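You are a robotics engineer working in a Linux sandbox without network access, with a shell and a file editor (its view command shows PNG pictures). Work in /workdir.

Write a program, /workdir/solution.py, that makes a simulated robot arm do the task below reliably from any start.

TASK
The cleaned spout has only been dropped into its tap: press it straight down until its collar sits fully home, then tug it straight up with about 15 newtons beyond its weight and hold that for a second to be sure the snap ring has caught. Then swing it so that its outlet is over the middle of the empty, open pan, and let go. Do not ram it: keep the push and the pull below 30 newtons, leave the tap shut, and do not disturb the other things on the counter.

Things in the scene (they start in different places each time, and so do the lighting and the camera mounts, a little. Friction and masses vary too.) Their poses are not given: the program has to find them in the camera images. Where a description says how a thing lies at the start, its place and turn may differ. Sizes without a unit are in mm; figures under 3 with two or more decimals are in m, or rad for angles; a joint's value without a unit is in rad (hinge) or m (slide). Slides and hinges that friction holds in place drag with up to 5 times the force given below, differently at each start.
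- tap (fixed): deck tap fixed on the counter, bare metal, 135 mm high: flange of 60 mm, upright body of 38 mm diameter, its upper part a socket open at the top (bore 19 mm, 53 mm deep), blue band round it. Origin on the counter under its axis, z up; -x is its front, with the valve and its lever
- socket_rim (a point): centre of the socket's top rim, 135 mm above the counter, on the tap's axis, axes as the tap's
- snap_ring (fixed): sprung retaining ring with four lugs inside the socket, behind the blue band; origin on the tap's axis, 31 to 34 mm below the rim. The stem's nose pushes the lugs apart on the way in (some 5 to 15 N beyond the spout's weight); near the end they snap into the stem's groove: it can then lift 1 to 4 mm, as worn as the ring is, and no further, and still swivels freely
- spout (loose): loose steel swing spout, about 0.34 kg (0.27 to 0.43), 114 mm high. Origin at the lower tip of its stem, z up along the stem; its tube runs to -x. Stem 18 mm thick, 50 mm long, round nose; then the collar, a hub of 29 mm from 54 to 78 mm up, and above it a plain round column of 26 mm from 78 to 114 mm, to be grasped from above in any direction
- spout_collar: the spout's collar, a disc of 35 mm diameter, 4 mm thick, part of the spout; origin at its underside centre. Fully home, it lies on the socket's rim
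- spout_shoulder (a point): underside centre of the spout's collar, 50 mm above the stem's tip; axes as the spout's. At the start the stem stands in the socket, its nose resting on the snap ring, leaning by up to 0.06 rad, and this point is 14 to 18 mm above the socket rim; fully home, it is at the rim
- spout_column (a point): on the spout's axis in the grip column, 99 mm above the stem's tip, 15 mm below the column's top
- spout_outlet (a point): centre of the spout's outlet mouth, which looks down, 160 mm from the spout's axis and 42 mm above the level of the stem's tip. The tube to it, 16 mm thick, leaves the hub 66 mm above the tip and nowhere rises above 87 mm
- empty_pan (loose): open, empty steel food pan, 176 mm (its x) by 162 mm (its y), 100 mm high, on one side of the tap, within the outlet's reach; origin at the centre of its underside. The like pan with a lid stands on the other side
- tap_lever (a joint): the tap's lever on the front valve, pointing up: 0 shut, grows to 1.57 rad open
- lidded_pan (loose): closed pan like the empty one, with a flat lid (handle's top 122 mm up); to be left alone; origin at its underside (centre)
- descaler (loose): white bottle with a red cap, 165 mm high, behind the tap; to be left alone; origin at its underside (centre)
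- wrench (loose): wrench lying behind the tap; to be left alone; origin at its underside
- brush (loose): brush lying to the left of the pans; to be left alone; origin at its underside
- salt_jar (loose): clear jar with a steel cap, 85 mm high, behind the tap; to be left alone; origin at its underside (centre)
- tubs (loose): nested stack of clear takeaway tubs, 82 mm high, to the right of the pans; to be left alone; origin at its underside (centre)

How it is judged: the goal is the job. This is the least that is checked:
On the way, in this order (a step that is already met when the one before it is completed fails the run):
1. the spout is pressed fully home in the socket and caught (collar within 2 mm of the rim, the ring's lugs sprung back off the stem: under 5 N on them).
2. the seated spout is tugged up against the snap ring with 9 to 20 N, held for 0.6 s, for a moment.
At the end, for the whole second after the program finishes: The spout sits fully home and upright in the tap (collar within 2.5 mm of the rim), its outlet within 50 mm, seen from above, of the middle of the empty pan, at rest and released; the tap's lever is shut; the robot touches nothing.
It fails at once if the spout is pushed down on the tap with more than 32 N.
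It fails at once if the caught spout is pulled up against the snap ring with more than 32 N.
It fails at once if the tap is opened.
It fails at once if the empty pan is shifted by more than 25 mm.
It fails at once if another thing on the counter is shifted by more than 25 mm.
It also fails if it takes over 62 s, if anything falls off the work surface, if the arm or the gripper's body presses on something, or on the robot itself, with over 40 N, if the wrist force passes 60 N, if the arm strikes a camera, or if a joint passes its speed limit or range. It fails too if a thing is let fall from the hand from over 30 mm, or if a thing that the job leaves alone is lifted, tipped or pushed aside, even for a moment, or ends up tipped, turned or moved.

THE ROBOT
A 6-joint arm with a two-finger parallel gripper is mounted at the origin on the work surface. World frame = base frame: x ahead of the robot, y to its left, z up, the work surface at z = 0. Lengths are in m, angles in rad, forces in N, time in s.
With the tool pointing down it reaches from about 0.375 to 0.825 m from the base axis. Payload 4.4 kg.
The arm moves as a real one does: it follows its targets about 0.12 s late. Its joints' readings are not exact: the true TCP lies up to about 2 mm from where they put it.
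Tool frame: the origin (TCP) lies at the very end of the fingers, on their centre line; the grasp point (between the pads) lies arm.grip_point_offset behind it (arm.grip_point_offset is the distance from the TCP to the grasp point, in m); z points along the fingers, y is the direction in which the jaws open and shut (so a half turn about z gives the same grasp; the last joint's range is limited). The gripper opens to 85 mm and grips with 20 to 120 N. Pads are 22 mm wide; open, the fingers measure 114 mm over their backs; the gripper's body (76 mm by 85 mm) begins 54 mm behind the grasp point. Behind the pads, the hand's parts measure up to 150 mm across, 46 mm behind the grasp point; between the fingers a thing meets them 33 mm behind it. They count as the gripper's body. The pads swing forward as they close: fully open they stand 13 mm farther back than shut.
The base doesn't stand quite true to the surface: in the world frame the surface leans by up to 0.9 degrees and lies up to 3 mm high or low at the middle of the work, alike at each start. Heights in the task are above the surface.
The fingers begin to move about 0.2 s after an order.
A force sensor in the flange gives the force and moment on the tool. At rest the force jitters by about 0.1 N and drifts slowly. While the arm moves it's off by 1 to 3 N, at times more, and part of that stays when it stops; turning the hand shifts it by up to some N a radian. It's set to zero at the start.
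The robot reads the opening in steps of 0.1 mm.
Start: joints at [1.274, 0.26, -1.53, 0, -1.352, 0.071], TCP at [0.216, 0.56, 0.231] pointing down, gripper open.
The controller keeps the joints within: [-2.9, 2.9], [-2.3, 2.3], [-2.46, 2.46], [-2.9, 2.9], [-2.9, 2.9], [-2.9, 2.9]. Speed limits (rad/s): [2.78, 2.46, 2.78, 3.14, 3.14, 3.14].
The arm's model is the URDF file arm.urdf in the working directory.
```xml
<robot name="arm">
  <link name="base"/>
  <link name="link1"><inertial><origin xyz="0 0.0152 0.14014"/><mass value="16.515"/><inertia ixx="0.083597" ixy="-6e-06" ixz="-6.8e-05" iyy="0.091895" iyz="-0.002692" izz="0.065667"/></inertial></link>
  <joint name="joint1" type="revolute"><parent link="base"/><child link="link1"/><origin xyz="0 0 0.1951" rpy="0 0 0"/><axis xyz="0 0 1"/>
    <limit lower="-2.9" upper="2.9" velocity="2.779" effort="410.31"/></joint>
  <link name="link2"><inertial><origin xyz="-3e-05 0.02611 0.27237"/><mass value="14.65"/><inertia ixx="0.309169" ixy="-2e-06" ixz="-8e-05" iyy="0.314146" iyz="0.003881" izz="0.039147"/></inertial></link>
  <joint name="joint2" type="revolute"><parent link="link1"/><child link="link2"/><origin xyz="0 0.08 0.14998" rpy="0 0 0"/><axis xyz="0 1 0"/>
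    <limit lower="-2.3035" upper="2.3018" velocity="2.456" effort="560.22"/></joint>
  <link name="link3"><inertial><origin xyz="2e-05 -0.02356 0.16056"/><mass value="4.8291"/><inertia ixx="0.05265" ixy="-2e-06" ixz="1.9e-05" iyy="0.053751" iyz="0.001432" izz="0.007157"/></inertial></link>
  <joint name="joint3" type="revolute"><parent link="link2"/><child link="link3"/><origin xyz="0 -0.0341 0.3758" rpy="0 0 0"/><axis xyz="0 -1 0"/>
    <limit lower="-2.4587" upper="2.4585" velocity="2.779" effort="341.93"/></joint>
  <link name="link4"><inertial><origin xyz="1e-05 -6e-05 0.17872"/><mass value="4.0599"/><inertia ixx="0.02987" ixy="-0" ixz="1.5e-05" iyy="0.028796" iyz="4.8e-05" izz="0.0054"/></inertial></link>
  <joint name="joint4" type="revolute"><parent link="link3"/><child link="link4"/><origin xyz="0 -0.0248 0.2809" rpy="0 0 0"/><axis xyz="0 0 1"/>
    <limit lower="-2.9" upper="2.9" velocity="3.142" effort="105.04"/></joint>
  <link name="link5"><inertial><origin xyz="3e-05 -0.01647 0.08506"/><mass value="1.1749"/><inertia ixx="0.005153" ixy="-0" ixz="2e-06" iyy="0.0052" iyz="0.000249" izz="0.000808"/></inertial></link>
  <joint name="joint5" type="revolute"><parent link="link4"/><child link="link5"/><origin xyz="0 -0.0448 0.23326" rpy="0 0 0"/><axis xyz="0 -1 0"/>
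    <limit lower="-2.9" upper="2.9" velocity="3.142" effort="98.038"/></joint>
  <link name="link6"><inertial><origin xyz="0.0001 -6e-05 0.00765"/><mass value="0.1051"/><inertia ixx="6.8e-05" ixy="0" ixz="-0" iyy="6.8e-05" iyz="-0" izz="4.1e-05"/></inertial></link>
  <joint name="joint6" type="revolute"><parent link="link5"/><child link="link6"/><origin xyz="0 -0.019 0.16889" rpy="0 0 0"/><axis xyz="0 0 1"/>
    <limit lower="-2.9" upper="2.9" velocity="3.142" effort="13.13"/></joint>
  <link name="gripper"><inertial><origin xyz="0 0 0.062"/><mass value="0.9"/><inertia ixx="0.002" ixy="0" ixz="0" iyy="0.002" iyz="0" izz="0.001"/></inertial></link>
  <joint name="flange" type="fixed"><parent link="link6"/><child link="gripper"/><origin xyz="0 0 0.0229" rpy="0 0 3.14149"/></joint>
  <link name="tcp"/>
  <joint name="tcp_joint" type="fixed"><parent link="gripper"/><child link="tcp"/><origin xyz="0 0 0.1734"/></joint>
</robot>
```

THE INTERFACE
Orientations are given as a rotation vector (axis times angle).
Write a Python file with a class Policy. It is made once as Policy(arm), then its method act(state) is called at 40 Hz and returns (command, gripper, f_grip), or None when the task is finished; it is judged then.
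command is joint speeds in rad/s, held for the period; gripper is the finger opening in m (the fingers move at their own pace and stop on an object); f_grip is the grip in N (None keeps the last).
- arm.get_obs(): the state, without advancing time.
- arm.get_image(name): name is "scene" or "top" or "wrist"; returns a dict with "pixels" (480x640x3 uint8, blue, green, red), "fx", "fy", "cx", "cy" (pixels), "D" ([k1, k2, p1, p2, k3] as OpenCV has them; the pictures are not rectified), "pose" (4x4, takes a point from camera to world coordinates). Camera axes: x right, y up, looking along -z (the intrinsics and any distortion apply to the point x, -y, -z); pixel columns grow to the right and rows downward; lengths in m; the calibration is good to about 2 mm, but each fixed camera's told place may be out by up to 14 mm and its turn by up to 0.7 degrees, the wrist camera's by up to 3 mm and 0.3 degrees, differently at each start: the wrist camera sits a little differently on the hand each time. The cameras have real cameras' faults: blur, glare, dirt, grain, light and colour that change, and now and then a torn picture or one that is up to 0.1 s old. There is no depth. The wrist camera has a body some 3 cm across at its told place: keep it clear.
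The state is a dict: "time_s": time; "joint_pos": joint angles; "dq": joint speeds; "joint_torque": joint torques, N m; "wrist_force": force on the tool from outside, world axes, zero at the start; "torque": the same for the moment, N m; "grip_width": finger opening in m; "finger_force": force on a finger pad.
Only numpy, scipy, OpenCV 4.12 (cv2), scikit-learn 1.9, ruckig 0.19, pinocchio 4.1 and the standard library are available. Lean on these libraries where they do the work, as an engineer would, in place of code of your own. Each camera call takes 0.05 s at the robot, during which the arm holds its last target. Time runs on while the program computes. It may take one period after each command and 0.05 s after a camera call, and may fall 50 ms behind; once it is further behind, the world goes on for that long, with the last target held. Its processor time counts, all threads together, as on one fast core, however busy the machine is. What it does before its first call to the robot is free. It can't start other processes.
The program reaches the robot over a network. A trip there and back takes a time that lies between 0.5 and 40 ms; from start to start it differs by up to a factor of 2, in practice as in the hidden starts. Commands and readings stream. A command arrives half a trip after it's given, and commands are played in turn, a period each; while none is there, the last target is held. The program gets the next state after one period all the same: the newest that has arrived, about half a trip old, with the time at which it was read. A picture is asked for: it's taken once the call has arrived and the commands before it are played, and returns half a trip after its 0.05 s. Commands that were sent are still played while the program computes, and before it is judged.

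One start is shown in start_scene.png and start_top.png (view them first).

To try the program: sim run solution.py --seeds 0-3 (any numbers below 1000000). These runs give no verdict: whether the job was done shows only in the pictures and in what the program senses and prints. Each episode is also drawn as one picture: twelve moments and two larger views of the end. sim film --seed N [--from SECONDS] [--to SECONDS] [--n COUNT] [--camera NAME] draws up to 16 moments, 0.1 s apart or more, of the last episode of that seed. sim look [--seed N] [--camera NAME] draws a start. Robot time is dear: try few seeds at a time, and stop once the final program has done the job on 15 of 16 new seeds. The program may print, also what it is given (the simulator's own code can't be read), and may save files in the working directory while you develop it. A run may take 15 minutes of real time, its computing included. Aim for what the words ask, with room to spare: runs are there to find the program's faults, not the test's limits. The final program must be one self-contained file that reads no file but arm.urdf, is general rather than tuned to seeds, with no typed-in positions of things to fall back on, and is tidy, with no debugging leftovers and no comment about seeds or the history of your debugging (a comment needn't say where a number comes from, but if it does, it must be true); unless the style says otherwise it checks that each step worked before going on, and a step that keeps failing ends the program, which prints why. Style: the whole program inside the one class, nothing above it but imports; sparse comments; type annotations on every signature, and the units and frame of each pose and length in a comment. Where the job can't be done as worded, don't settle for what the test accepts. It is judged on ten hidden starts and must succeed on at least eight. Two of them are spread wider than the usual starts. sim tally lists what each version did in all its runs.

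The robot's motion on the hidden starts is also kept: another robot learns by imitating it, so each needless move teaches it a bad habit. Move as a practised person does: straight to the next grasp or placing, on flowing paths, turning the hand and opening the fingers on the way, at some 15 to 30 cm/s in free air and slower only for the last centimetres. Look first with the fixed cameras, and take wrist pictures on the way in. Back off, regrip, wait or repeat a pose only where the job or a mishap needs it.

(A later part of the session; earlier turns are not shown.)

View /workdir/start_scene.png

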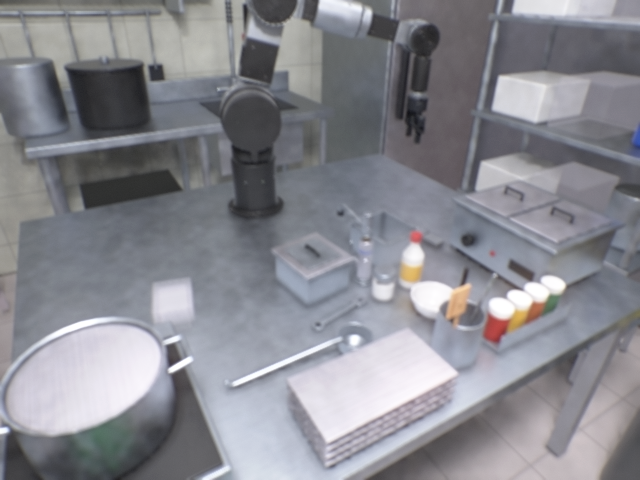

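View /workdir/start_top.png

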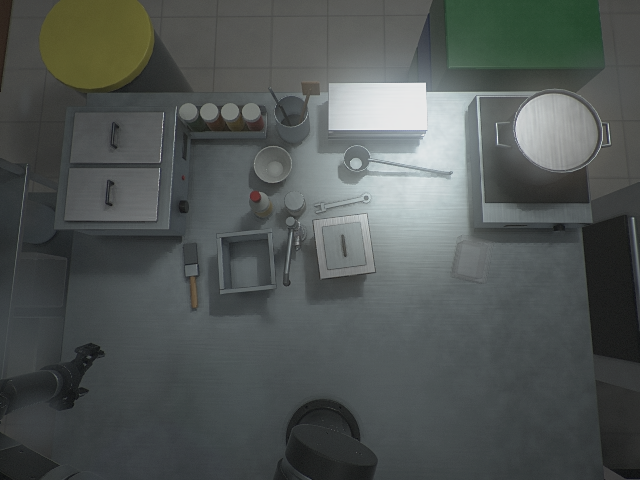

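```bash
cd /workdir; cat > solution.py <<'E'
from collections import deque
from typing import Any, Generator, Iterator, Optional

import cv2
import numpy as np
import pinocchio as pin
import ruckig
from scipy import fft


class Policy:
    """Seats the spout in its tap, tugs it, and swings it over the open pan.

    Lengths are in m, angles in rad, forces in N and times in s, in the world frame unless noted.
    A hand pose is [x, y, z, yaw]: the TCP, pointing down, and the heading of the tool's x axis.
    """

    DT = 0.025
    TRIES = 3

    PAN_HEIGHT = 0.100  # m, world z of the pans' rims
    # Concentric rectangles seen from above: (x, y) sizes in m, pan frame.
    OPEN_OUTLINE = ((0.176, 0.162), (0.154, 0.140))
    LID_OUTLINE = ((0.176, 0.162), (0.126, 0.112), (0.064, 0.008))
    CELL = 0.003  # m per cell of the plan view
    COLUMN_TOP = 0.215  # m, world z of the top of the unseated spout
    COLUMN_WIDTH = 0.026  # m
    OUTLET_REACH = 0.160  # m from the spout's axis
    LEAN = 0.04  # rad by which the unseated spout sags towards its tube
    WEIGHT = 3.3

    LOOK_HEIGHT = 0.050  # m of the TCP above the column's top
    GRASP_DEPTH = 0.027  # m of the TCP below the column's top
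    OPENING = 0.060  # m between the pads
    GRIP = 60.0
    PUSH = 20.0
    TUG = 15.0

    class StepFailed(Exception):
        pass

    def __init__(self, arm: Any) -> None:
        cv2.setNumThreads(1)
        self.arm = arm
        self.model = pin.buildModelFromUrdf("arm.urdf")
        self.data = self.model.createData()
        self.tcp = self.model.getFrameId("tcp")

        # Plan view of the arm's reach at rim height: points in m, world frame.
        x, y = np.meshgrid(np.arange(64, 304), np.arange(-200, 200), indexing="ij")
        self.plan = np.dstack([x * self.CELL, y * self.CELL, np.full(x.shape, self.PAN_HEIGHT)])
        self.open_bank = self.template_bank(self.OPEN_OUTLINE)
        self.lid_bank = self.template_bank(self.LID_OUTLINE)

        self.state: dict = {}
        self.joints = np.zeros(6)  # commanded, rad
        self.target = np.zeros(4)  # commanded hand pose, m and rad, world frame
        self.opening = self.OPENING  # m
        self.readings: deque = deque(maxlen=6)
        self.tare = np.zeros(3)
        self.script = self.run()

    def act(self, state: dict) -> Optional[tuple]:
        self.state = state
        self.readings.append(state["wrist_force"])
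        try:
            return next(self.script, None)
        except self.StepFailed as failure:
            print(f"Stopped: {failure}")
            return None

    # The job

    def run(self) -> Iterator[tuple]:
        self.joints = self.state["joint_pos"].copy()
        self.target = self.hand()
        column, heading, pan_heading = yield from self.survey()
        swing = self.wrap(pan_heading - heading)
        yaw = self.grasp_yaw(column, heading, swing)
        yield from self.move(np.r_[column[:2], column[2] + self.LOOK_HEIGHT, yaw])
        column, seen = yield from self.look_closely(column, heading)
        print(column, heading, seen, swing, yaw)
        axis = column[:2] - 0.09 * self.LEAN * np.array([np.cos(seen), np.sin(seen)])
        self.phase = 1
        yield from self.move(np.r_[axis, column[2] - self.GRASP_DEPTH, yaw + seen - heading])
        for _ in range(8):
            yield self.command(self.target)
        self.opening = 0.0
        for _ in range(4):
            yield self.command(self.target)
        self.tare = np.mean(self.readings, axis=0)
        self.phase = 2
        for _ in range(40):
            yield self.comply(0.0)
        self.phase = 3
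        for _ in range(160):
            yield self.comply(np.clip(0.0006 * (self.force()[2] - self.PUSH), -0.008, 0.008))
        self.phase = 4
        for _ in range(160):
            yield self.comply(np.clip(0.0005 * (self.force()[2] + self.TUG + self.WEIGHT), -0.006, 0.006))
        self.phase = 5
        for _ in range(80):
            yield self.comply(np.clip(0.001 * (self.force()[2] - 1), -0.008, 0.008))
        self.phase = 6
        for k in range(60):
            yield self.comply(np.clip(0.001 * (self.force()[2] - 1), -0.008, 0.008), swing / 1.5 * (1 - np.cos(2 * np.pi * k / 60)))
        for _ in range(10):
            yield self.comply(0.0)
        self.phase = 7
        self.opening = self.OPENING
        for _ in range(30):
            yield self.command(self.target)
        yield from self.move(self.target + [0, 0, 0.08, 0])

    def survey(self) -> Generator[tuple, None, tuple]:
        """Column top (m, world) and the headings from it to the outlet and the open pan (rad)."""
        for _ in range(self.TRIES):
            shots = [self.arm.get_image("top") for _ in range(3)]
            camera = shots[0]
            grey = np.median([self.grey(shot) for shot in shots], axis=0)
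            pan, lidded, pan_score = self.find_pans(camera, grey)
            column, heading, spout_score = self.find_spout(camera, grey, pan, lidded)
            to_pan = (pan - column)[:2]  # m, world frame
            in_reach = abs(np.linalg.norm(to_pan) - self.OUTLET_REACH) < 0.04
            if pan_score > 0.3 and spout_score > 0.4 and in_reach:
                return column, heading, np.arctan2(to_pan[1], to_pan[0])
            yield self.command(self.target)
        raise self.StepFailed("the top camera does not show the spout between two pans")

    def look_closely(self, column: np.ndarray, heading: float) -> Generator[tuple, None, tuple]:
        """Refines the column top (m, world) and the tube's heading (rad) with the wrist camera."""
        for _ in range(2 * self.TRIES):
            for _ in range(3):
                yield self.command(self.target)
            camera = self.arm.get_image("wrist")
            sharp = self.edges(self.grey(camera), 1.0, 0.9)
            soft = cv2.GaussianBlur(sharp, (0, 0), 1.3)
            top, turn, _ = self.match_spout(camera, soft, column, heading, 0.039, 0.0015, 0.06, True)
            top, turn, score = self.match_spout(camera, sharp, top, turn, 0.003, 0.0003, 0.04, True)
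            if score > 0.45:
                return top, turn
        raise self.StepFailed("the wrist camera does not show the spout")

    def grasp_yaw(self, column: np.ndarray, heading: float, swing: float) -> float:
        """Hand yaw (rad, world) with the jaws along the tube, so that closing them rights the spout."""
        bearing = np.arctan2(column[1], column[0])
        # With the tool down, the last joint's angle is close to the bearing less the yaw.
        angles = [self.wrap(bearing - heading + side * np.pi / 2) for side in (-1, 1)]
        yaws = [bearing - a for a in angles if max(abs(a), abs(a - swing)) < 2.7]
        if not yaws:
            raise self.StepFailed("the swing does not fit the range of the last joint")
        return min(yaws, key=lambda yaw: abs(yaw - self.target[3]))

    # Motion

    def hand(self) -> np.ndarray:
        """Measured hand pose (m and rad, world)."""
        pin.framesForwardKinematics(self.model, self.data, self.state["joint_pos"])
        tool = self.data.oMf[self.tcp]
        return np.r_[tool.translation, np.arctan2(tool.rotation[1, 0], tool.rotation[0, 0])]

    def force(self) -> np.ndarray:
        return np.mean(list(self.readings)[-2:], axis=0) - self.tare

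    def command(self, pose: np.ndarray) -> tuple:
        """The command that takes the target to a nearby hand pose (m and rad, world)."""
        rotation = pin.rpy.rpyToMatrix(np.pi, 0.0, pose[3])
        joints = self.joints.copy()
        for _ in range(2):
            jacobian = pin.computeFrameJacobian(
                self.model, self.data, joints, self.tcp, pin.LOCAL_WORLD_ALIGNED)
            pin.framesForwardKinematics(self.model, self.data, joints)
            tool = self.data.oMf[self.tcp]
            error = np.r_[pose[:3] - tool.translation, pin.log3(rotation @ tool.rotation.T)]
            joints += np.linalg.solve(jacobian, error)
        speeds = (joints - self.joints) / self.DT
        if np.any(np.abs(joints) > self.model.upperPositionLimit - 0.02) or np.any(
                np.abs(speeds) > 0.8 * self.model.velocityLimit):
            raise self.StepFailed("the path would take a joint past its limits")
        self.joints, self.target = joints, pose.copy()
        return speeds, self.opening, self.GRIP

    def profile(self, shift: np.ndarray) -> np.ndarray:
        """Per-period steps of a smooth, straight change of hand pose (m and rad, world)."""
        request = ruckig.InputParameter(2)
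        length = max(np.linalg.norm(shift[:3]), 1e-9)  # m
        request.target_position = [length, shift[3]]
        request.max_velocity = [0.30, 1.3]
        request.max_acceleration = [0.6, 2.5]
        request.max_jerk = [3.0, 12.0]
        request.synchronization = ruckig.Synchronization.Phase
        path = ruckig.Trajectory(2)
        ruckig.Ruckig(2).calculate(request, path)
        times = np.linspace(0.0, path.duration, int(path.duration / self.DT) + 2)
        steps = np.diff([path.at_time(t)[0] for t in times], axis=0)
        return np.c_[np.outer(steps[:, 0], shift[:3] / length), steps[:, 1]]

    def move(self, pose: np.ndarray) -> Iterator[tuple]:
        """Free move to a hand pose (m and rad, world)."""
        for step in self.profile(pose - self.target):
            yield self.command(self.target + step)

    def comply(self, climb: float, spin: float = 0.0) -> tuple:
        """Climbs (m/s, world z) and spins (rad/s) while giving way to sideways force."""
        side = self.force()[:2]
        size = np.linalg.norm(side) + 1e-9
        drift = side / size * np.clip(0.0005 * (size - 1.0), 0.0, 0.015)  # m/s, world frame
        return self.command(self.target + np.r_[drift, climb, spin] * self.DT)

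    @staticmethod
    def wrap(angle: float) -> float:
        return (angle + np.pi) % (2 * np.pi) - np.pi

    # Vision

    @staticmethod
    def grey(camera: dict) -> np.ndarray:
        return cv2.cvtColor(camera["pixels"].astype(np.float32), cv2.COLOR_BGR2GRAY)

    @staticmethod
    def project(camera: dict, points: np.ndarray) -> np.ndarray:
        """Pixel (column, row) of each point (m, world)."""
        local = (points - camera["pose"][:3, 3]) @ camera["pose"][:3, :3] * [1, -1, -1]
        lens = np.array([[camera["fx"], 0, camera["cx"]], [0, camera["fy"], camera["cy"]], [0, 0, 1]])
        pixels, _ = cv2.projectPoints(local, np.zeros(3), np.zeros(3), lens, camera["D"])
        return pixels[:, 0].astype(np.float32)

    @staticmethod
    def edges(grey: np.ndarray, blur: float, spread: float) -> np.ndarray:
        """Edge normals as (cos, sin) of twice their angle, with a strength that saturates at 1."""
        smooth = cv2.GaussianBlur(grey, (0, 0), blur)
        du, dv = cv2.Scharr(smooth, -1, 1, 0), cv2.Scharr(smooth, -1, 0, 1)
        power = du * du + dv * dv
        scale = power + 5 * np.median(power[::3, ::3]) + 100
        field = cv2.merge([(du * du - dv * dv) / scale, 2 * du * dv / scale])
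        return cv2.GaussianBlur(field, (0, 0), spread)

    def template_bank(self, outline: tuple) -> np.ndarray:
        """Spectra of an outline's edges (sizes in m, pan frame) in the plan view, at every turn."""
        bank = []
        for turn in np.radians(np.arange(0, 180, 3)):
            template = np.zeros(self.plan.shape[:2], np.complex64)
            for size in outline:
                for side in range(4):
                    depth, length = np.roll(size, side)
                    normal = np.exp(1j * (turn + side * np.pi / 2))
                    along = np.arange(-length / 2, length / 2, 0.001)
                    cells = np.rint(normal * (depth / 2 + 1j * along) / self.CELL)
                    np.add.at(template, (cells.imag.astype(int), cells.real.astype(int)), normal**2)
            template *= 0.001 / (2 * np.sum(outline))
            bank.append(np.conj(fft.rfft2(np.stack([template.real, template.imag]))))
        return np.array(bank)

    def find_pans(self, camera: dict, grey: np.ndarray) -> tuple:
        """Rim centres of the open and the lidded pan (m, world), and the weaker match's score."""
        rows, columns = self.plan.shape[:2]
        knots = np.mgrid[0:columns:40, 0:rows:40].reshape(2, -1).T
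        warp, _ = cv2.findHomography(self.project(camera, self.plan[knots[:, 1], knots[:, 0]]), knots)
        view = cv2.warpPerspective(
            grey, warp, (columns, rows), flags=cv2.INTER_CUBIC, borderMode=cv2.BORDER_REPLICATE)
        cos, sin = fft.rfft2(np.moveaxis(self.edges(view, 0.7, 0.7), 2, 0))
        lid_scores, open_scores = (
            fft.irfft2(bank[:, 0] * cos + bank[:, 1] * sin).max(axis=0).ravel()
            for bank in (self.lid_bank, self.open_bank))
        places = self.plan.reshape(-1, 3)
        lidded = places[lid_scores.argmax()]
        gap = np.linalg.norm(places - lidded, axis=1)  # m
        open_scores[(gap < 0.20) | (gap > 0.38)] = 0.0
        return places[open_scores.argmax()], lidded, min(lid_scores.max(), open_scores.max())

    def find_spout(self, camera: dict, grey: np.ndarray, pan: np.ndarray, lidded: np.ndarray) -> tuple:
        """Looks for the spout behind the pans (m, world), about an outlet's reach from both."""
        middle, half = (pan + lidded)[:2] / 2, (pan - lidded)[:2] / 2
        back = np.array([half[1], -half[0]]) / np.linalg.norm(half)
        back *= np.sign(back @ middle)
        setback = np.sqrt(max(self.OUTLET_REACH**2 - half @ half, 0.05**2))  # m
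        guess = np.r_[middle + setback * back, self.COLUMN_TOP]
        heading = np.arctan2(-back[1], -back[0])
        field = self.edges(grey, 0.7, 0.5)
        return self.match_spout(camera, field, guess, heading, 0.05, 0.002, 0.9, False)

    def spout_outline(self, heading: float, view: np.ndarray, close: bool) -> tuple:
        """Edge points (m from the column top, world axes) and their tangents, seen from along view."""
        frame = pin.rpy.rpyToMatrix(0.0, self.LEAN, heading)
        view = view @ frame
        # Arcs as (centre, radius, samples, side that shows): m from the column top, x along the tube.
        if close:
            arcs = [((0, 0, 0), 0.013, 48, (0, 0, 0)), ((0, 0, -0.036), 0.0145, 16, view),
                    ((0, 0, -0.062), 0.0175, 16, view)]
        else:
            arcs = [((0, 0, 0), 0.013, 16, (0, 0, 0)), ((0.160, 0, -0.064), 0.0105, 16, (1, 0, 0))]
        points, tangents = [], []
        for centre, radius, count, side in arcs:
            angles = np.linspace(0, 2 * np.pi, count, endpoint=False)
            spokes = np.c_[np.cos(angles), np.sin(angles), np.zeros(count)]
            spokes = spokes[spokes @ side > -1e-9]
            points.append(centre + radius * spokes)
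            tangents.append(np.cross([0, 0, 1], spokes))
        tube = np.array([1.0, 0.0, 0.09])
        across = np.cross(tube, view)
        across *= 0.008 / np.linalg.norm(across)
        centreline = np.outer(np.linspace(0.025, 0.135, 12), tube) + [0, 0, -0.048]
        points += [centreline + across, centreline - across]
        tangents.append(np.tile(tube, (2 * len(centreline), 1)))
        return np.vstack(points) @ frame.T, np.vstack(tangents) @ frame.T

    def match_spout(self, camera: dict, field: np.ndarray, top: np.ndarray, heading: float,
                    span: float, pitch: float, sweep: float, close: bool) -> tuple:
        """Best column top (m, world), heading and score within span (m) and sweep (rad) of a guess."""
        ticks = np.arange(-span, span + pitch / 2, pitch, dtype=np.float32)
        shifts = np.dstack(np.meshgrid(ticks, ticks)).reshape(-1, 2)  # m, world x and y
        best = (top, heading, -1.0)
        for turn in heading + np.arange(-sweep, sweep + 0.01, 0.02):
            points, tangents = self.spout_outline(turn, camera["pose"][:3, 3] - top, close)
            pixels = self.project(camera, top + points)
            along, per_x, per_y = (
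                (self.project(camera, top + points + 0.001 * step) - pixels) / 0.001
                for step in (tangents, *np.eye(3)[:2]))
            doubled = 2 * np.arctan2(along[:, 0], -along[:, 1])
            wanted = np.c_[np.cos(doubled), np.sin(doubled)]
            places = pixels.ravel() + shifts[:, :1] * per_x.ravel() + shifts[:, 1:] * per_y.ravel()
            found = cv2.remap(field, places.reshape(len(shifts), -1, 2), None, cv2.INTER_LINEAR)
            scores = np.einsum("ij,j->i", found.reshape(len(shifts), -1), wanted.ravel()) / len(points)
            if scores.max() > best[2]:
                best = (top + np.r_[shifts[scores.argmax()], 0.0], turn, scores.max())
        return best
E
cat > dbg_tail.py <<'E'

import pickle, time
Base = Policy
class Policy(Base):
    phase = 0
    def __init__(s, arm):
        s.ims=[]; s.log=[]; s.fits=[]; s.real=arm
        class A:
            def get_image(_, n):
                c=arm.get_image(n); s.ims.append((n,c)); return c
        super().__init__(A())
    def match_spout(s,*a):
        r=super().match_spout(*a); s.fits.append(r); return r
    def act(s, st):
        r=super().act(st)
        g=s.script; names=[]
        while g is not None and hasattr(g,'gi_code'): names.append(g.gi_code.co_name); g=g.gi_yieldfrom
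        s.log.append(dict(st=st,ph=s.phase,names=names,tg=s.target.copy(),h=s.hand(),tare=s.tare.copy(),q=s.joints.copy(),f=s.force()))
        if r is None:
            end={n:s.real.get_image(n) for n in('top','wrist','scene')}
            tag='%d'%(time.time()*1000); print('tag',tag,'fits',[round(float(f[2]),2) for f in s.fits])
            pickle.dump(dict(log=s.log,ims=s.ims,fits=s.fits,end=end),open('data/r_%s.pkl'%tag,'wb'))
        return r
E
cat > show.py <<'E'
import pickle,glob,sys,numpy as np
f=sorted(glob.glob('data/r_*%s.pkl'%sys.argv[1]))[-1];d=pickle.load(open(f,'rb'));L=d['log'];o=d['fits'][-1][0]
n=int(sys.argv[2]) if len(sys.argv)>2 else 4
F=lambda a,p=1:' '.join('%6.*f'%(p,x) for x in a)
for l in L[::n]:
    if l['tg'][2]>.26 or l['st']['time_s']<2.5:continue
    s=l['st'];print('%5.2f'%s['time_s'],l['ph'],(l['names']+['',''])[1][:6].ljust(6),'|',F((l['tg'][:3]-o)*1e3),'|',F((l['h'][:3]-o)*1e3),'%5.2f'%l['h'][3],'|',F(s['wrist_force']-l['tare']),'|',F(s['torque'],2),'| %.1f %.0f'%(s['grip_width']*1e3,s['finger_force']))
E
cat solution.py dbg_tail.py > dbg.py; sim run dbg.py --seeds 0; python3 show.py '' 4
```

```text
seed 0: ran (21.07 s, 0.22 s of it while the program computed)
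  peaks (forces smoothed over 0.04 s; joint_speed as a share of its limit): {'wrist_N': 53.84, 'joint_speed': 0.49}
  printed:
    [ 0.59571166 -0.14679628  0.215     ] 3.046870041104597 3.066870041104597 -1.1804913243783346 1.4760737143097
    tag 1799216334704 fits [0.67, 0.57, 0.67]
seed 0 drawn, picture: /workdir/pics/film_7_0.png
1 run
 2.57 0 move   | -115.2  216.0   39.5 | -137.2  252.7   39.6  1.38 |   -1.1    0.2    0.6 |   0.02   0.04   0.00 | 60.0 0
 2.67 0 move   | -101.0  189.8   40.8 | -123.1  226.6   40.7  1.39 |   -1.4    0.8   -0.5 |   0.02   0.05  -0.00 | 60.0 0
 2.77 0 move   |  -86.9  163.6   42.1 | -109.3  200.5   41.7  1.40 |   -0.3    2.4   -1.5 |   0.02   0.06  -0.00 | 60.0 0
 2.87 0 move   |  -72.7  137.4   43.4 |  -95.3  174.3   43.0  1.41 |   -1.5   -0.4    0.2 |  -0.00   0.06   0.01 | 60.0 0
 2.97 0 move   |  -58.6  111.3   44.6 |  -81.3  148.2   44.5  1.42 |   -1.1    1.2    0.7 |   0.03   0.06   0.01 | 60.0 0
 4.12 1 move   |    1.4    0.5   42.4 |    0.8    0.9   51.3  1.48 |   -1.9    0.0   -0.0 |   0.01   0.07   0.00 | 60.0 0
 4.22 1 move   |    1.8    0.4   30.8 |    1.2    0.9   49.9  1.48 |   -2.3    0.3    0.7 |   0.03   0.13   0.00 | 60.0 0
 4.32 1 move   |    2.3    0.2   15.5 |    6.0    0.0   43.9  1.48 |   -1.6    0.5    1.0 |   0.01   0.05  -0.00 | 60.0 0
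 4.42 1 move   |    2.8    0.0   -0.5 |    5.9    0.1   27.9  1.48 |   -2.4    0.9    0.9 |   0.02   0.06  -0.00 | 60.0 0
 4.52 1 move   |    3.2   -0.1  -14.2 |    3.1    0.5    7.3  1.49 |   -1.9    0.4   -0.8 |   0.01   0.08   0.01 | 60.0 0
 4.62 1 move   |    3.5   -0.2  -23.1 |    1.6    0.8  -10.6  1.49 |   -2.3   -0.3   -0.6 |   0.02   0.08   0.00 | 60.0 0
 4.72 1 move   |    3.6   -0.3  -26.5 |    1.7    0.7  -22.4  1.49 |   -2.1   -0.0   -0.2 |   0.01   0.06   0.01 | 60.0 0
 4.82 1 move   |    3.6   -0.3  -27.0 |    2.5    0.1  -27.5  1.50 |   -1.9    0.2   -0.7 |  -0.00   0.06   0.00 | 60.0 0
 4.92 1        |    3.6   -0.3  -27.0 |    3.4   -0.3  -27.9  1.50 |   -1.7    0.6    0.2 |   0.00   0.06   0.01 | 60.0 0
 5.02 1        |    3.6   -0.3  -27.0 |    3.7   -0.4  -27.9  1.50 |   -2.3    0.2   -0.0 |   0.02   0.07   0.01 | 60.0 0
 5.12 1        |    3.6   -0.3  -27.0 |    3.7   -0.4  -27.9  1.50 |   -2.3    0.3   -0.0 |   0.01   0.08   0.01 | 60.0 0
 5.22 2        |    3.6   -0.3  -27.0 |    3.7   -0.4  -27.9  1.50 |    0.1   -0.1    0.3 |   0.01   0.08   0.00 | 60.0 0
 5.32 2        |    3.6   -0.3  -27.0 |    3.7   -0.4  -27.9  1.50 |   -0.2   -0.1    0.0 |   0.01   0.07   0.00 | 50.5 0
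 5.42 2        |    3.6   -0.3  -27.0 |    3.8   -0.4  -27.7  1.50 |    0.5    0.0   -0.5 |  -0.01   0.05   0.01 | 35.5 0
 5.52 2        |    3.4   -0.3  -27.0 |    3.8   -0.4  -27.1  1.50 |   -8.9    1.0   -0.5 |   0.32   2.25   0.02 | 24.5 59
 5.62 2        |    3.1   -0.2  -27.0 |    3.5   -0.4  -26.9  1.50 |   -4.9    0.6    0.2 |   0.12   1.29   0.02 | 24.5 59
 5.72 2        |    3.0   -0.2  -27.0 |    3.2   -0.3  -26.8  1.50 |   -1.6    0.1   -1.7 |   0.01   0.55   0.01 | 24.5 59
 5.82 2        |    3.0   -0.2  -27.0 |    3.1   -0.3  -26.6  1.50 |   -0.7    0.1   -2.5 |  -0.00   0.37   0.00 | 24.5 59
 5.92 2        |    3.0   -0.2  -27.0 |    3.1   -0.3  -26.5  1.50 |   -0.9    0.1   -3.0 |   0.00   0.42   0.01 | 24.5 59
 6.02 2        |    3.0   -0.2  -27.0 |    3.1   -0.3  -26.5  1.50 |   -1.3    0.2   -3.1 |  -0.00   0.44   0.00 | 24.5 59
 6.12 2        |    3.0   -0.2  -27.0 |    3.1   -0.3  -26.5  1.50 |   -1.2   -0.0   -3.2 |   0.01   0.43   0.00 | 24.5 59
 6.22 3        |    2.9   -0.2  -27.8 |    3.1   -0.3  -26.5  1.50 |   -1.4   -0.1   -3.1 |   0.00   0.44   0.01 | 24.5 59
 6.32 3        |    2.8   -0.2  -28.6 |    3.4   -0.3  -26.5  1.50 |   -5.0    0.5   -1.8 |   0.15   1.40   0.01 | 24.5 59
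 6.42 3        |    2.6   -0.2  -29.4 |    3.3   -0.3  -27.1  1.50 |   -4.4    0.6    4.7 |   0.11   1.21   0.01 | 24.5 60
 6.52 3        |    2.5   -0.2  -30.2 |    3.3   -0.3  -27.8  1.50 |   -4.0    0.6    5.6 |   0.22   1.07   0.01 | 24.5 60
 6.62 3        |    2.3   -0.1  -31.0 |    3.2   -0.3  -28.5  1.50 |   -3.5    1.2    5.1 |   0.21   0.98   0.01 | 24.5 60
 6.72 3        |    2.2   -0.1  -31.8 |    3.1   -0.3  -29.2  1.50 |   -3.0    0.6    4.2 |   0.18   0.82   0.00 | 24.5 60
 6.82 3        |    2.1   -0.1  -32.6 |    3.0   -0.3  -29.9  1.50 |   -2.1    0.7    2.8 |   0.14   0.63   0.01 | 24.5 60
 6.92 3        |    2.1   -0.1  -33.4 |    3.0   -0.3  -30.5  1.50 |   -2.0    0.6    2.1 |   0.11   0.50   0.01 | 24.5 60
 7.02 3        |    2.0   -0.1  -34.2 |    2.9   -0.3  -31.1  1.50 |   -1.6    0.5    1.1 |   0.09   0.46   0.01 | 24.5 59
 7.12 3        |    2.0   -0.0  -35.0 |    2.9   -0.2  -31.6  1.50 |   -1.8    0.6    1.8 |   0.10   0.51   0.01 | 24.5 59
 7.22 3        |    2.0   -0.0  -35.8 |    2.9   -0.2  -32.0  1.50 |   -2.4    0.8    2.5 |   0.13   0.63  -0.00 | 24.5 60
 7.32 3        |    1.9    0.0  -36.6 |    2.9   -0.3  -32.5  1.50 |   -2.3    0.6    3.3 |   0.15   0.69   0.01 | 24.5 60
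 7.42 3        |    1.8    0.0  -37.4 |    2.8   -0.2  -33.9  1.50 |   -1.1    0.3   -1.0 |   0.05   0.28   0.01 | 24.5 59
 7.52 3        |    1.8    0.0  -38.2 |    2.6   -0.2  -35.9  1.50 |    1.3   -0.0   -1.2 |  -0.02  -0.09  -0.00 | 24.5 59
 7.62 3        |    1.9    0.0  -39.0 |    2.3   -0.2  -37.5  1.50 |    1.4    0.2   -1.8 |  -0.00  -0.18  -0.00 | 24.5 59
 7.72 3        |    1.9    0.0  -39.8 |    2.2   -0.1  -38.7  1.50 |    3.2    0.3  -16.2 |  -0.06  -0.55   0.00 | 24.3 60
 7.82 3        |    2.0    0.1  -40.6 |    2.0   -0.1  -39.7  1.50 |    3.6    0.7   -4.7 |  -0.02  -0.76  -0.01 | 24.3 61
 7.92 3        |    2.1    0.1  -41.4 |    2.2   -0.1  -39.9  1.50 |    1.6    1.0   -3.3 |   0.03  -0.26  -0.00 | 24.3 61
 8.02 3        |    2.1    0.1  -42.2 |    2.5   -0.2  -40.1  1.50 |    0.6    0.0   -2.9 |   0.04   0.02  -0.00 | 24.3 61
 8.12 3        |    2.1    0.1  -43.0 |    2.8   -0.2  -40.6  1.50 |   -0.3    0.6   -2.7 |   0.07   0.19  -0.00 | 24.3 61
 8.22 3        |    2.1    0.1  -43.8 |    2.5   -0.2  -41.9  1.50 |    0.2    0.4   -2.8 |   0.07  -0.00   0.00 | 24.3 61
 8.32 3        |    2.1    0.2  -44.0 |    2.5   -0.2  -42.4  1.50 |   -2.3    5.0   24.0 |   0.85   0.45  -0.01 | 24.3 64
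 8.42 3        |    2.0    0.4  -43.8 |    2.6   -0.2  -42.4  1.50 |   -2.9    4.4   23.5 |   0.78   0.56  -0.03 | 24.3 64
 8.52 3        |    1.9    0.6  -43.6 |    2.7   -0.2  -42.4  1.50 |   -2.7    4.2   23.0 |   0.76   0.50  -0.01 | 24.3 64
 8.62 3        |    1.8    0.7  -43.4 |    2.7   -0.2  -42.5  1.50 |   -2.8    3.9   23.4 |   0.77   0.49  -0.02 | 24.3 64
 8.72 3        |    1.7    0.9  -43.2 |    2.7   -0.2  -42.5  1.50 |   -2.5    4.2   23.3 |   0.77   0.50  -0.01 | 24.3 64
 8.82 3        |    1.6    1.1  -43.0 |    2.7   -0.2  -42.5  1.50 |   -2.3    4.3   22.7 |   0.75   0.38   0.00 | 24.3 64
 8.92 3        |    1.5    1.2  -42.8 |    2.7   -0.2  -42.4  1.50 |   -2.2    4.1   22.9 |   0.75   0.38  -0.00 | 24.3 64
 9.02 3        |    1.4    1.4  -42.7 |    2.7   -0.2  -42.4  1.50 |   -1.9    4.3   23.1 |   0.76   0.38  -0.00 | 24.3 64
 9.12 3        |    1.3    1.6  -42.5 |    2.7   -0.2  -42.4  1.49 |   -1.7    4.0   22.6 |   0.74   0.29   0.01 | 24.3 64
 9.22 3        |    1.3    1.7  -42.3 |    2.7   -0.2  -42.4  1.49 |   -1.7    3.9   23.0 |   0.74   0.29   0.00 | 24.3 64
 9.32 3        |    1.2    1.9  -42.2 |    2.7   -0.2  -42.4  1.49 |   -1.7    4.1   22.6 |   0.75   0.29   0.01 | 24.3 64
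 9.42 3        |    1.1    2.0  -42.0 |    2.7   -0.2  -42.4  1.49 |   -1.3    4.2   22.4 |   0.74   0.24   0.01 | 24.3 64
 9.52 3        |    1.1    2.2  -41.5 |    2.6   -0.2  -42.5  1.49 |    1.3    5.9   35.6 |   1.07  -0.44   0.02 | 24.3 65
 9.62 3        |    1.2    2.5  -40.7 |    2.5   -0.2  -42.6  1.49 |    1.4    6.0   35.6 |   1.06  -0.43   0.03 | 24.3 65
 9.72 3        |    1.3    2.7  -39.9 |    2.5   -0.2  -42.5  1.49 |    1.3    5.9   35.7 |   1.08  -0.42   0.04 | 24.3 65
 9.82 3        |    1.3    3.0  -39.1 |    2.6   -0.2  -42.5  1.49 |    1.4    6.1   35.5 |   1.07  -0.42   0.05 | 24.3 65
 9.92 3        |    1.4    3.2  -38.3 |    2.5   -0.2  -42.5  1.49 |    1.9    4.4   25.4 |   0.77  -0.50   0.05 | 24.3 65
10.02 3        |    1.5    3.3  -38.5 |    2.6   -0.2  -42.4  1.49 |    2.2    2.0   13.4 |   0.37  -0.60   0.04 | 24.3 63
10.12 3        |    1.5    3.4  -38.9 |    2.5   -0.2  -42.4  1.49 |    2.8    2.0   13.6 |   0.39  -0.59   0.04 | 24.3 63
10.22 4        |    1.6    3.4  -38.3 |    2.6    0.0  -42.4  1.49 |    1.2   -0.5   11.1 |  -0.13  -0.35   0.01 | 24.3 63
10.32 4        |    1.6    3.4  -37.7 |    2.6    0.2  -42.4  1.49 |    0.4   -2.0   10.0 |  -0.43  -0.14  -0.00 | 24.3 63
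10.42 4        |    1.6    3.4  -37.1 |    2.6    0.2  -42.4  1.49 |    0.3   -1.9   10.3 |  -0.43  -0.14  -0.01 | 24.3 63
10.52 4        |    1.6    3.3  -36.5 |    2.6    0.2  -42.4  1.49 |    0.5   -1.7   10.0 |  -0.44  -0.14  -0.00 | 24.3 63
10.62 4        |    1.7    3.3  -35.9 |    2.1    0.3  -42.4  1.49 |    3.2   -0.9   10.8 |  -0.27  -0.76   0.02 | 24.3 63
10.72 4        |    1.9    3.3  -35.3 |    1.9    0.4  -42.4  1.49 |    4.9   -1.2    9.6 |  -0.34  -1.17   0.01 | 24.3 62
10.82 4        |    2.1    3.2  -34.7 |    1.8    0.4  -42.4  1.49 |    6.5   -1.5    7.6 |  -0.41  -1.65   0.01 | 24.3 62
10.92 4        |    2.4    3.1  -34.1 |    1.6    0.4  -42.4  1.49 |    8.8   -1.7    6.2 |  -0.49  -2.17   0.01 | 24.3 62
11.02 4        |    2.9    3.0  -33.5 |    1.4    0.4  -42.4  1.49 |   11.0   -2.2    4.2 |  -0.59  -2.74  -0.01 | 24.3 62
11.12 4        |    3.4    2.9  -32.9 |    1.2    0.5  -42.4  1.49 |   12.7   -2.9    0.6 |  -0.72  -3.29  -0.00 | 24.3 62
11.22 4        |    4.0    2.8  -32.3 |    1.3    0.5  -41.7  1.49 |   10.4   -2.5   -5.8 |  -0.73  -2.81  -0.01 | 24.3 61
11.32 4        |    4.4    2.7  -31.7 |    1.6    0.4  -40.6  1.49 |    7.6   -2.5   -4.9 |  -0.54  -2.09  -0.01 | 24.3 61
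11.42 4        |    4.7    2.6  -31.1 |    1.8    0.4  -39.6  1.49 |    5.9   -2.1   -8.8 |  -0.45  -1.57  -0.00 | 24.3 61
11.52 4        |    4.9    2.5  -31.0 |    1.9    0.4  -39.3  1.49 |    7.0   -1.4  -19.9 |  -0.45  -1.85  -0.01 | 24.3 60
11.62 4        |    5.2    2.5  -31.2 |    1.8    0.4  -39.1  1.49 |    7.1   -1.3  -24.9 |  -0.45  -1.94  -0.01 | 24.3 60
11.72 4        |    5.5    2.4  -31.6 |    1.8    0.4  -39.0  1.49 |    6.5   -1.2  -29.9 |  -0.42  -1.76  -0.01 | 24.3 60
11.82 4        |    5.8    2.4  -32.2 |    1.9    0.4  -39.0  1.49 |    6.2   -1.3  -32.2 |  -0.42  -1.57  -0.01 | 24.3 60
11.92 4        |    6.0    2.3  -32.8 |    1.9    0.4  -39.0  1.49 |    6.0   -1.3  -27.1 |  -0.40  -1.49  -0.00 | 24.3 61
12.02 4        |    6.2    2.3  -33.1 |    2.3    0.4  -39.1  1.49 |    3.0   -1.1  -26.1 |  -0.34  -0.76  -0.00 | 24.3 61
12.12 4        |    6.4    2.2  -33.7 |    2.4    0.6  -38.6  1.49 |    2.9   -1.8  -52.2 |  -0.58  -0.75  -0.00 | 24.2 61
12.22 4        |    6.4    2.1  -34.3 |    3.2    1.3  -38.1  1.49 |   -2.0   -2.3  -35.3 |  -0.69   0.36   0.02 | 24.2 64
12.32 4        |    6.3    2.1  -34.6 |    4.0    1.6  -37.0  1.49 |   -9.5   -3.8   -6.6 |  -1.05   2.37   0.02 | 24.2 69
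12.42 4        |    5.6    1.9  -34.0 |    4.6    1.5  -35.6  1.49 |  -17.8   -2.5   -5.4 |  -0.71   4.28   0.04 | 24.2 70
12.52 4        |    4.7    1.8  -33.4 |    4.5    1.5  -35.6  1.49 |  -17.0   -2.6   -3.3 |  -0.71   4.20   0.03 | 24.2 70
12.62 4        |    3.9    1.7  -32.8 |    4.5    1.5  -35.6  1.49 |  -17.1   -2.6   -2.9 |  -0.71   4.20   0.04 | 24.2 70
12.72 4        |    3.1    1.6  -32.3 |    4.5    1.5  -35.5  1.49 |  -15.9   -2.7   -8.7 |  -0.75   3.86   0.03 | 24.2 70
12.82 4        |    2.4    1.4  -31.7 |    4.4    1.6  -34.5  1.49 |  -14.9   -2.9   -8.4 |  -0.78   3.71   0.02 | 24.2 70
12.92 4        |    1.7    1.3  -31.2 |    4.5    1.6  -33.0  1.49 |  -16.2   -3.1   -7.8 |  -0.73   4.03   0.03 | 24.2 70
13.02 4        |    0.9    1.1  -30.6 |    4.5    1.5  -31.5  1.49 |  -16.5   -2.8   -5.8 |  -0.65   4.32   0.03 | 24.2 70
13.12 4        |    0.1    1.0  -30.0 |    4.6    1.5  -30.0  1.49 |  -17.1   -2.1   -3.3 |  -0.60   4.37   0.03 | 24.2 70
13.22 4        |   -0.6    0.9  -29.4 |    4.2    1.6  -29.2  1.49 |  -12.4   -3.1   -2.1 |  -0.79   3.20   0.02 | 24.2 70
13.32 4        |   -1.0    0.8  -28.8 |    3.9    1.6  -28.4  1.49 |   -9.1   -4.3   -1.3 |  -0.96   2.43   0.02 | 24.2 70
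13.42 4        |   -1.5    0.6  -28.2 |    3.9    1.6  -27.4  1.50 |  -10.3   -3.0   -0.9 |  -0.89   2.64   0.02 | 24.2 70
13.52 4        |   -1.9    0.5  -27.6 |    3.8    1.6  -26.8  1.50 |   -9.7   -2.7   -1.6 |  -0.89   2.47   0.01 | 24.2 70
13.62 4        |   -2.3    0.3  -27.0 |    3.7    1.7  -26.3  1.50 |   -8.1   -3.4   -3.2 |  -0.98   2.15   0.01 | 24.2 70
13.72 4        |   -2.6    0.2  -26.4 |    3.4    1.7  -25.7  1.50 |   -4.5   -4.3   -4.9 |  -1.15   1.21   0.00 | 24.2 69
13.82 4        |   -2.7   -0.0  -25.8 |    3.3    1.8  -25.1  1.50 |   -3.1   -4.7   -4.8 |  -1.17   0.97   0.00 | 24.2 69
13.92 4        |   -2.8   -0.2  -25.2 |    3.2    1.8  -24.5  1.50 |   -2.6   -4.5   -4.6 |  -1.19   0.70   0.01 | 24.2 69
14.02 4        |   -2.9   -0.4  -24.6 |    3.1    1.8  -24.0  1.50 |   -1.2   -4.5   -4.1 |  -1.22   0.39  -0.01 | 24.2 69
14.12 4        |   -2.9   -0.6  -24.0 |    2.6    1.8  -23.5  1.50 |    0.2   -4.4   -3.5 |  -1.12   0.15  -0.00 | 24.2 69
14.22 5        |   -2.8   -0.7  -24.5 |    1.3    1.1  -23.1  1.50 |    7.0   -2.2   -4.5 |  -0.59  -1.74  -0.01 | 24.2 69
14.32 5        |   -2.3   -0.7  -25.1 |    0.6    0.4  -22.6  1.50 |   12.0   -1.9   -4.6 |  -0.56  -3.11  -0.03 | 24.2 69
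14.42 5        |   -1.8   -0.8  -25.6 |    0.5    0.2  -22.3  1.50 |   11.1   -1.5   -3.1 |  -0.52  -2.76  -0.02 | 24.2 69
14.52 5        |   -1.3   -0.9  -26.0 |    0.5    0.2  -22.3  1.50 |   10.8   -1.9   -3.4 |  -0.52  -2.76  -0.02 | 24.2 69
14.62 5        |   -0.8   -1.0  -26.5 |    0.6    0.1  -22.3  1.50 |   11.1   -1.9   -3.1 |  -0.52  -2.76  -0.02 | 24.2 69
14.72 5        |   -0.3   -1.1  -26.9 |    0.5    0.1  -22.3  1.50 |   11.2   -2.1   -3.1 |  -0.53  -2.76  -0.02 | 24.2 69
14.82 5        |    0.2   -1.2  -27.3 |    0.5    0.2  -22.3  1.50 |   11.0   -2.0   -3.5 |  -0.51  -2.77  -0.01 | 24.2 69
14.92 5        |    0.7   -1.3  -27.7 |    0.5    0.2  -22.5  1.50 |   12.2   -2.5   -2.0 |  -0.58  -3.02  -0.01 | 24.2 69
15.02 5        |    1.3   -1.4  -27.9 |    0.4    0.2  -23.3  1.50 |   14.9   -2.7   -1.5 |  -0.65  -3.87  -0.03 | 24.2 69
15.12 5        |    2.1   -1.5  -28.1 |    0.2    0.2  -24.4  1.50 |   19.4   -2.9   -0.2 |  -0.76  -4.91  -0.03 | 24.2 70
15.22 5        |    3.0   -1.7  -28.3 |    0.4    0.2  -25.1  1.50 |   15.6   -2.6   -0.9 |  -0.65  -3.94  -0.02 | 24.2 69
15.32 5        |    3.5   -1.7  -28.5 |    1.1    0.1  -25.4  1.50 |    8.3   -2.0   -1.9 |  -0.43  -2.10  -0.02 | 24.2 69
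15.42 5        |    3.8   -1.8  -28.8 |    1.5   -0.0  -26.1  1.50 |    5.2   -1.5   -0.6 |  -0.30  -1.50   0.01 | 24.2 69
15.52 5        |    4.0   -1.9  -28.8 |    1.7   -0.1  -26.6  1.50 |    4.4   -1.5    1.8 |  -0.27  -1.23   0.00 | 24.2 70
15.62 5        |    4.1   -1.9  -28.7 |    2.0   -0.1  -26.7  1.50 |    3.2   -1.0    1.1 |  -0.18  -0.67  -0.00 | 24.2 69
15.72 5        |    4.2   -1.9  -28.8 |    2.7   -0.5  -26.9  1.50 |    0.7    0.6    1.3 |   0.11   0.05  -0.00 | 24.2 70
15.82 5        |    4.1   -1.9  -28.5 |    3.3   -1.2  -27.5  1.50 |   -5.1    3.3    6.6 |   0.84   1.35   0.01 | 24.2 70
15.92 5        |    3.9   -1.7  -27.9 |    3.3   -1.4  -28.2  1.50 |   -4.7    4.5    5.5 |   1.08   1.24   0.01 | 24.2 70
16.02 5        |    3.7   -1.5  -27.7 |    3.3   -1.4  -28.3  1.50 |   -4.3    4.8    2.8 |   1.08   1.13   0.00 | 24.2 70
16.12 5        |    3.5   -1.3  -27.5 |    3.3   -1.4  -28.3  1.50 |   -4.4    4.8    2.7 |   1.07   1.17   0.01 | 24.2 70
16.22 6        |    3.4   -1.1  -27.3 |    3.3   -1.4  -28.3  1.50 |   -4.5    4.8    3.0 |   1.08   1.17   0.01 | 24.2 70
16.32 6        |    3.2   -0.9  -27.1 |    3.3   -1.4  -28.3  1.50 |   -4.7    4.9    2.8 |   1.08   1.18   0.01 | 24.2 70
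16.42 6        |    3.0   -0.7  -27.0 |    3.3   -1.4  -28.3  1.49 |   -4.6    4.0    2.6 |   1.09   1.21   0.03 | 24.2 70
16.52 6        |    2.8   -0.5  -26.8 |    3.3   -1.4  -28.3  1.46 |   -5.4    5.0    3.3 |   1.10   1.47   0.03 | 24.2 70
16.62 6        |    2.5   -0.3  -26.6 |    3.3   -1.4  -28.3  1.40 |   -6.7    4.4    2.8 |   1.16   1.84   0.04 | 24.2 70
16.72 6        |    2.2   -0.1  -26.4 |    3.2   -1.4  -28.4  1.32 |   -8.3    6.5    2.9 |   1.32   2.35   0.04 | 24.2 70
16.82 6        |    1.8    0.2  -26.2 |    3.0   -1.3  -28.3  1.20 |   -5.9    5.8    3.5 |   1.37   2.06   0.04 | 24.2 70
16.92 6        |    1.6    0.4  -26.0 |    2.8   -1.3  -28.3  1.06 |   -6.3    6.5    2.4 |   1.67   2.26   0.04 | 24.2 70
17.02 6        |    1.3    0.7  -25.8 |    2.6   -1.2  -28.3  0.91 |   -6.6    8.1    1.8 |   2.09   2.46   0.04 | 24.2 70
17.12 6        |    1.0    1.1  -25.8 |    2.6   -1.2  -27.7  0.76 |   -6.6   10.4    1.7 |   2.66   2.71   0.04 | 24.2 71
17.22 6        |    0.7    1.6  -25.8 |    2.6   -1.2  -27.0  0.62 |   -6.6   11.6   -1.5 |   3.33   2.90   0.03 | 24.2 71
17.32 6        |    0.4    2.2  -26.2 |    2.6   -1.2  -26.5  0.50 |   -6.2   12.9   -1.6 |   3.71   2.79   0.02 | 24.2 71
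17.42 6        |    0.2    2.8  -26.3 |    2.0   -1.1  -26.6  0.41 |   -1.9   11.0   -0.6 |   3.32   1.80   0.01 | 24.2 71
17.52 6        |    0.2    3.2  -26.5 |    1.5   -1.0  -26.7  0.36 |    1.4   10.2   -1.2 |   3.06   1.12   0.00 | 24.2 71
17.62 6        |    0.3    3.6  -26.7 |    1.4   -0.8  -26.6  0.33 |    2.4    8.4   -1.4 |   2.71   0.88  -0.01 | 24.2 70
17.72 6        |    0.4    3.9  -26.7 |    1.4   -0.4  -26.7  0.32 |    2.1    4.6   -0.3 |   1.63   0.76  -0.02 | 24.2 70
17.82 6        |    0.5    4.0  -26.7 |    1.5   -0.2  -26.6  0.31 |    2.4    1.6   -0.4 |   1.07   0.75  -0.02 | 24.2 70
17.92 7        |    0.5    4.0  -26.7 |    1.5   -0.1  -26.6  0.31 |    2.6    1.4   -0.4 |   0.94   0.75  -0.03 | 24.2 70
18.02 7        |    0.5    4.0  -26.7 |    1.5   -0.1  -26.7  0.31 |    2.4    1.3   -0.8 |   0.92   0.75  -0.03 | 24.2 70
18.12 7        |    0.5    4.0  -26.7 |    1.5   -0.1  -26.6  0.31 |    6.6   -2.7   -0.8 |  -0.09  -0.14  -0.04 | 26.6 0
18.22 7        |    0.5    4.0  -26.7 |    1.5    0.2  -26.6  0.31 |    6.2   -3.5   -0.0 |  -0.11  -0.14  -0.04 | 41.2 0
18.32 7        |    0.5    4.0  -26.7 |    0.7    1.6  -26.8  0.31 |    6.6   -3.7    0.0 |  -0.12  -0.14  -0.04 | 56.0 0
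18.42 7        |    0.5    4.0  -26.7 |    0.5    2.9  -26.5  0.31 |    6.2   -3.5    0.1 |  -0.12  -0.15  -0.04 | 60.0 0
18.52 7        |    0.5    4.0  -26.7 |    0.7    3.6  -25.9  0.32 |    6.4   -3.5    0.4 |  -0.10  -0.14  -0.04 | 60.0 0
18.62 7        |    0.5    4.0  -26.7 |    1.0    3.8  -25.5  0.32 |    6.2   -3.4    0.4 |  -0.12  -0.14  -0.04 | 60.0 0
18.72 7 move   |    0.5    4.0  -26.3 |    1.1    3.9  -25.5  0.32 |    6.2   -3.3    0.2 |  -0.11  -0.13  -0.04 | 60.0 0
18.82 7 move   |    0.5    4.0  -22.9 |    1.1    3.9  -25.5  0.32 |    6.1   -3.1    0.0 |  -0.11  -0.14  -0.03 | 60.0 0
18.92 7 move   |    0.5    4.0  -14.4 |    1.2    3.9  -25.2  0.32 |    6.4   -3.2   -0.3 |  -0.11  -0.14  -0.03 | 60.0 0
19.02 7 move   |    0.5    4.0   -0.8 |   -1.8    4.4  -23.0  0.32 |    6.3   -3.9   -1.4 |  -0.11  -0.13  -0.04 | 60.0 0
19.12 7 move   |    0.5    4.0   15.3 |   -4.0    4.8  -12.9  0.32 |    5.2   -3.1   -0.3 |  -0.09  -0.11  -0.03 | 60.0 0
19.22 7 move   |    0.5    4.0   31.1 |   -1.3    4.4    6.1  0.32 |    5.5   -2.7    0.9 |  -0.09  -0.15  -0.04 | 60.0 0
19.32 7 move   |    0.5    4.0   43.6 |    1.7    3.9   26.8  0.32 |    6.0   -3.9   -0.1 |  -0.11  -0.14  -0.03 | 60.0 0
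```

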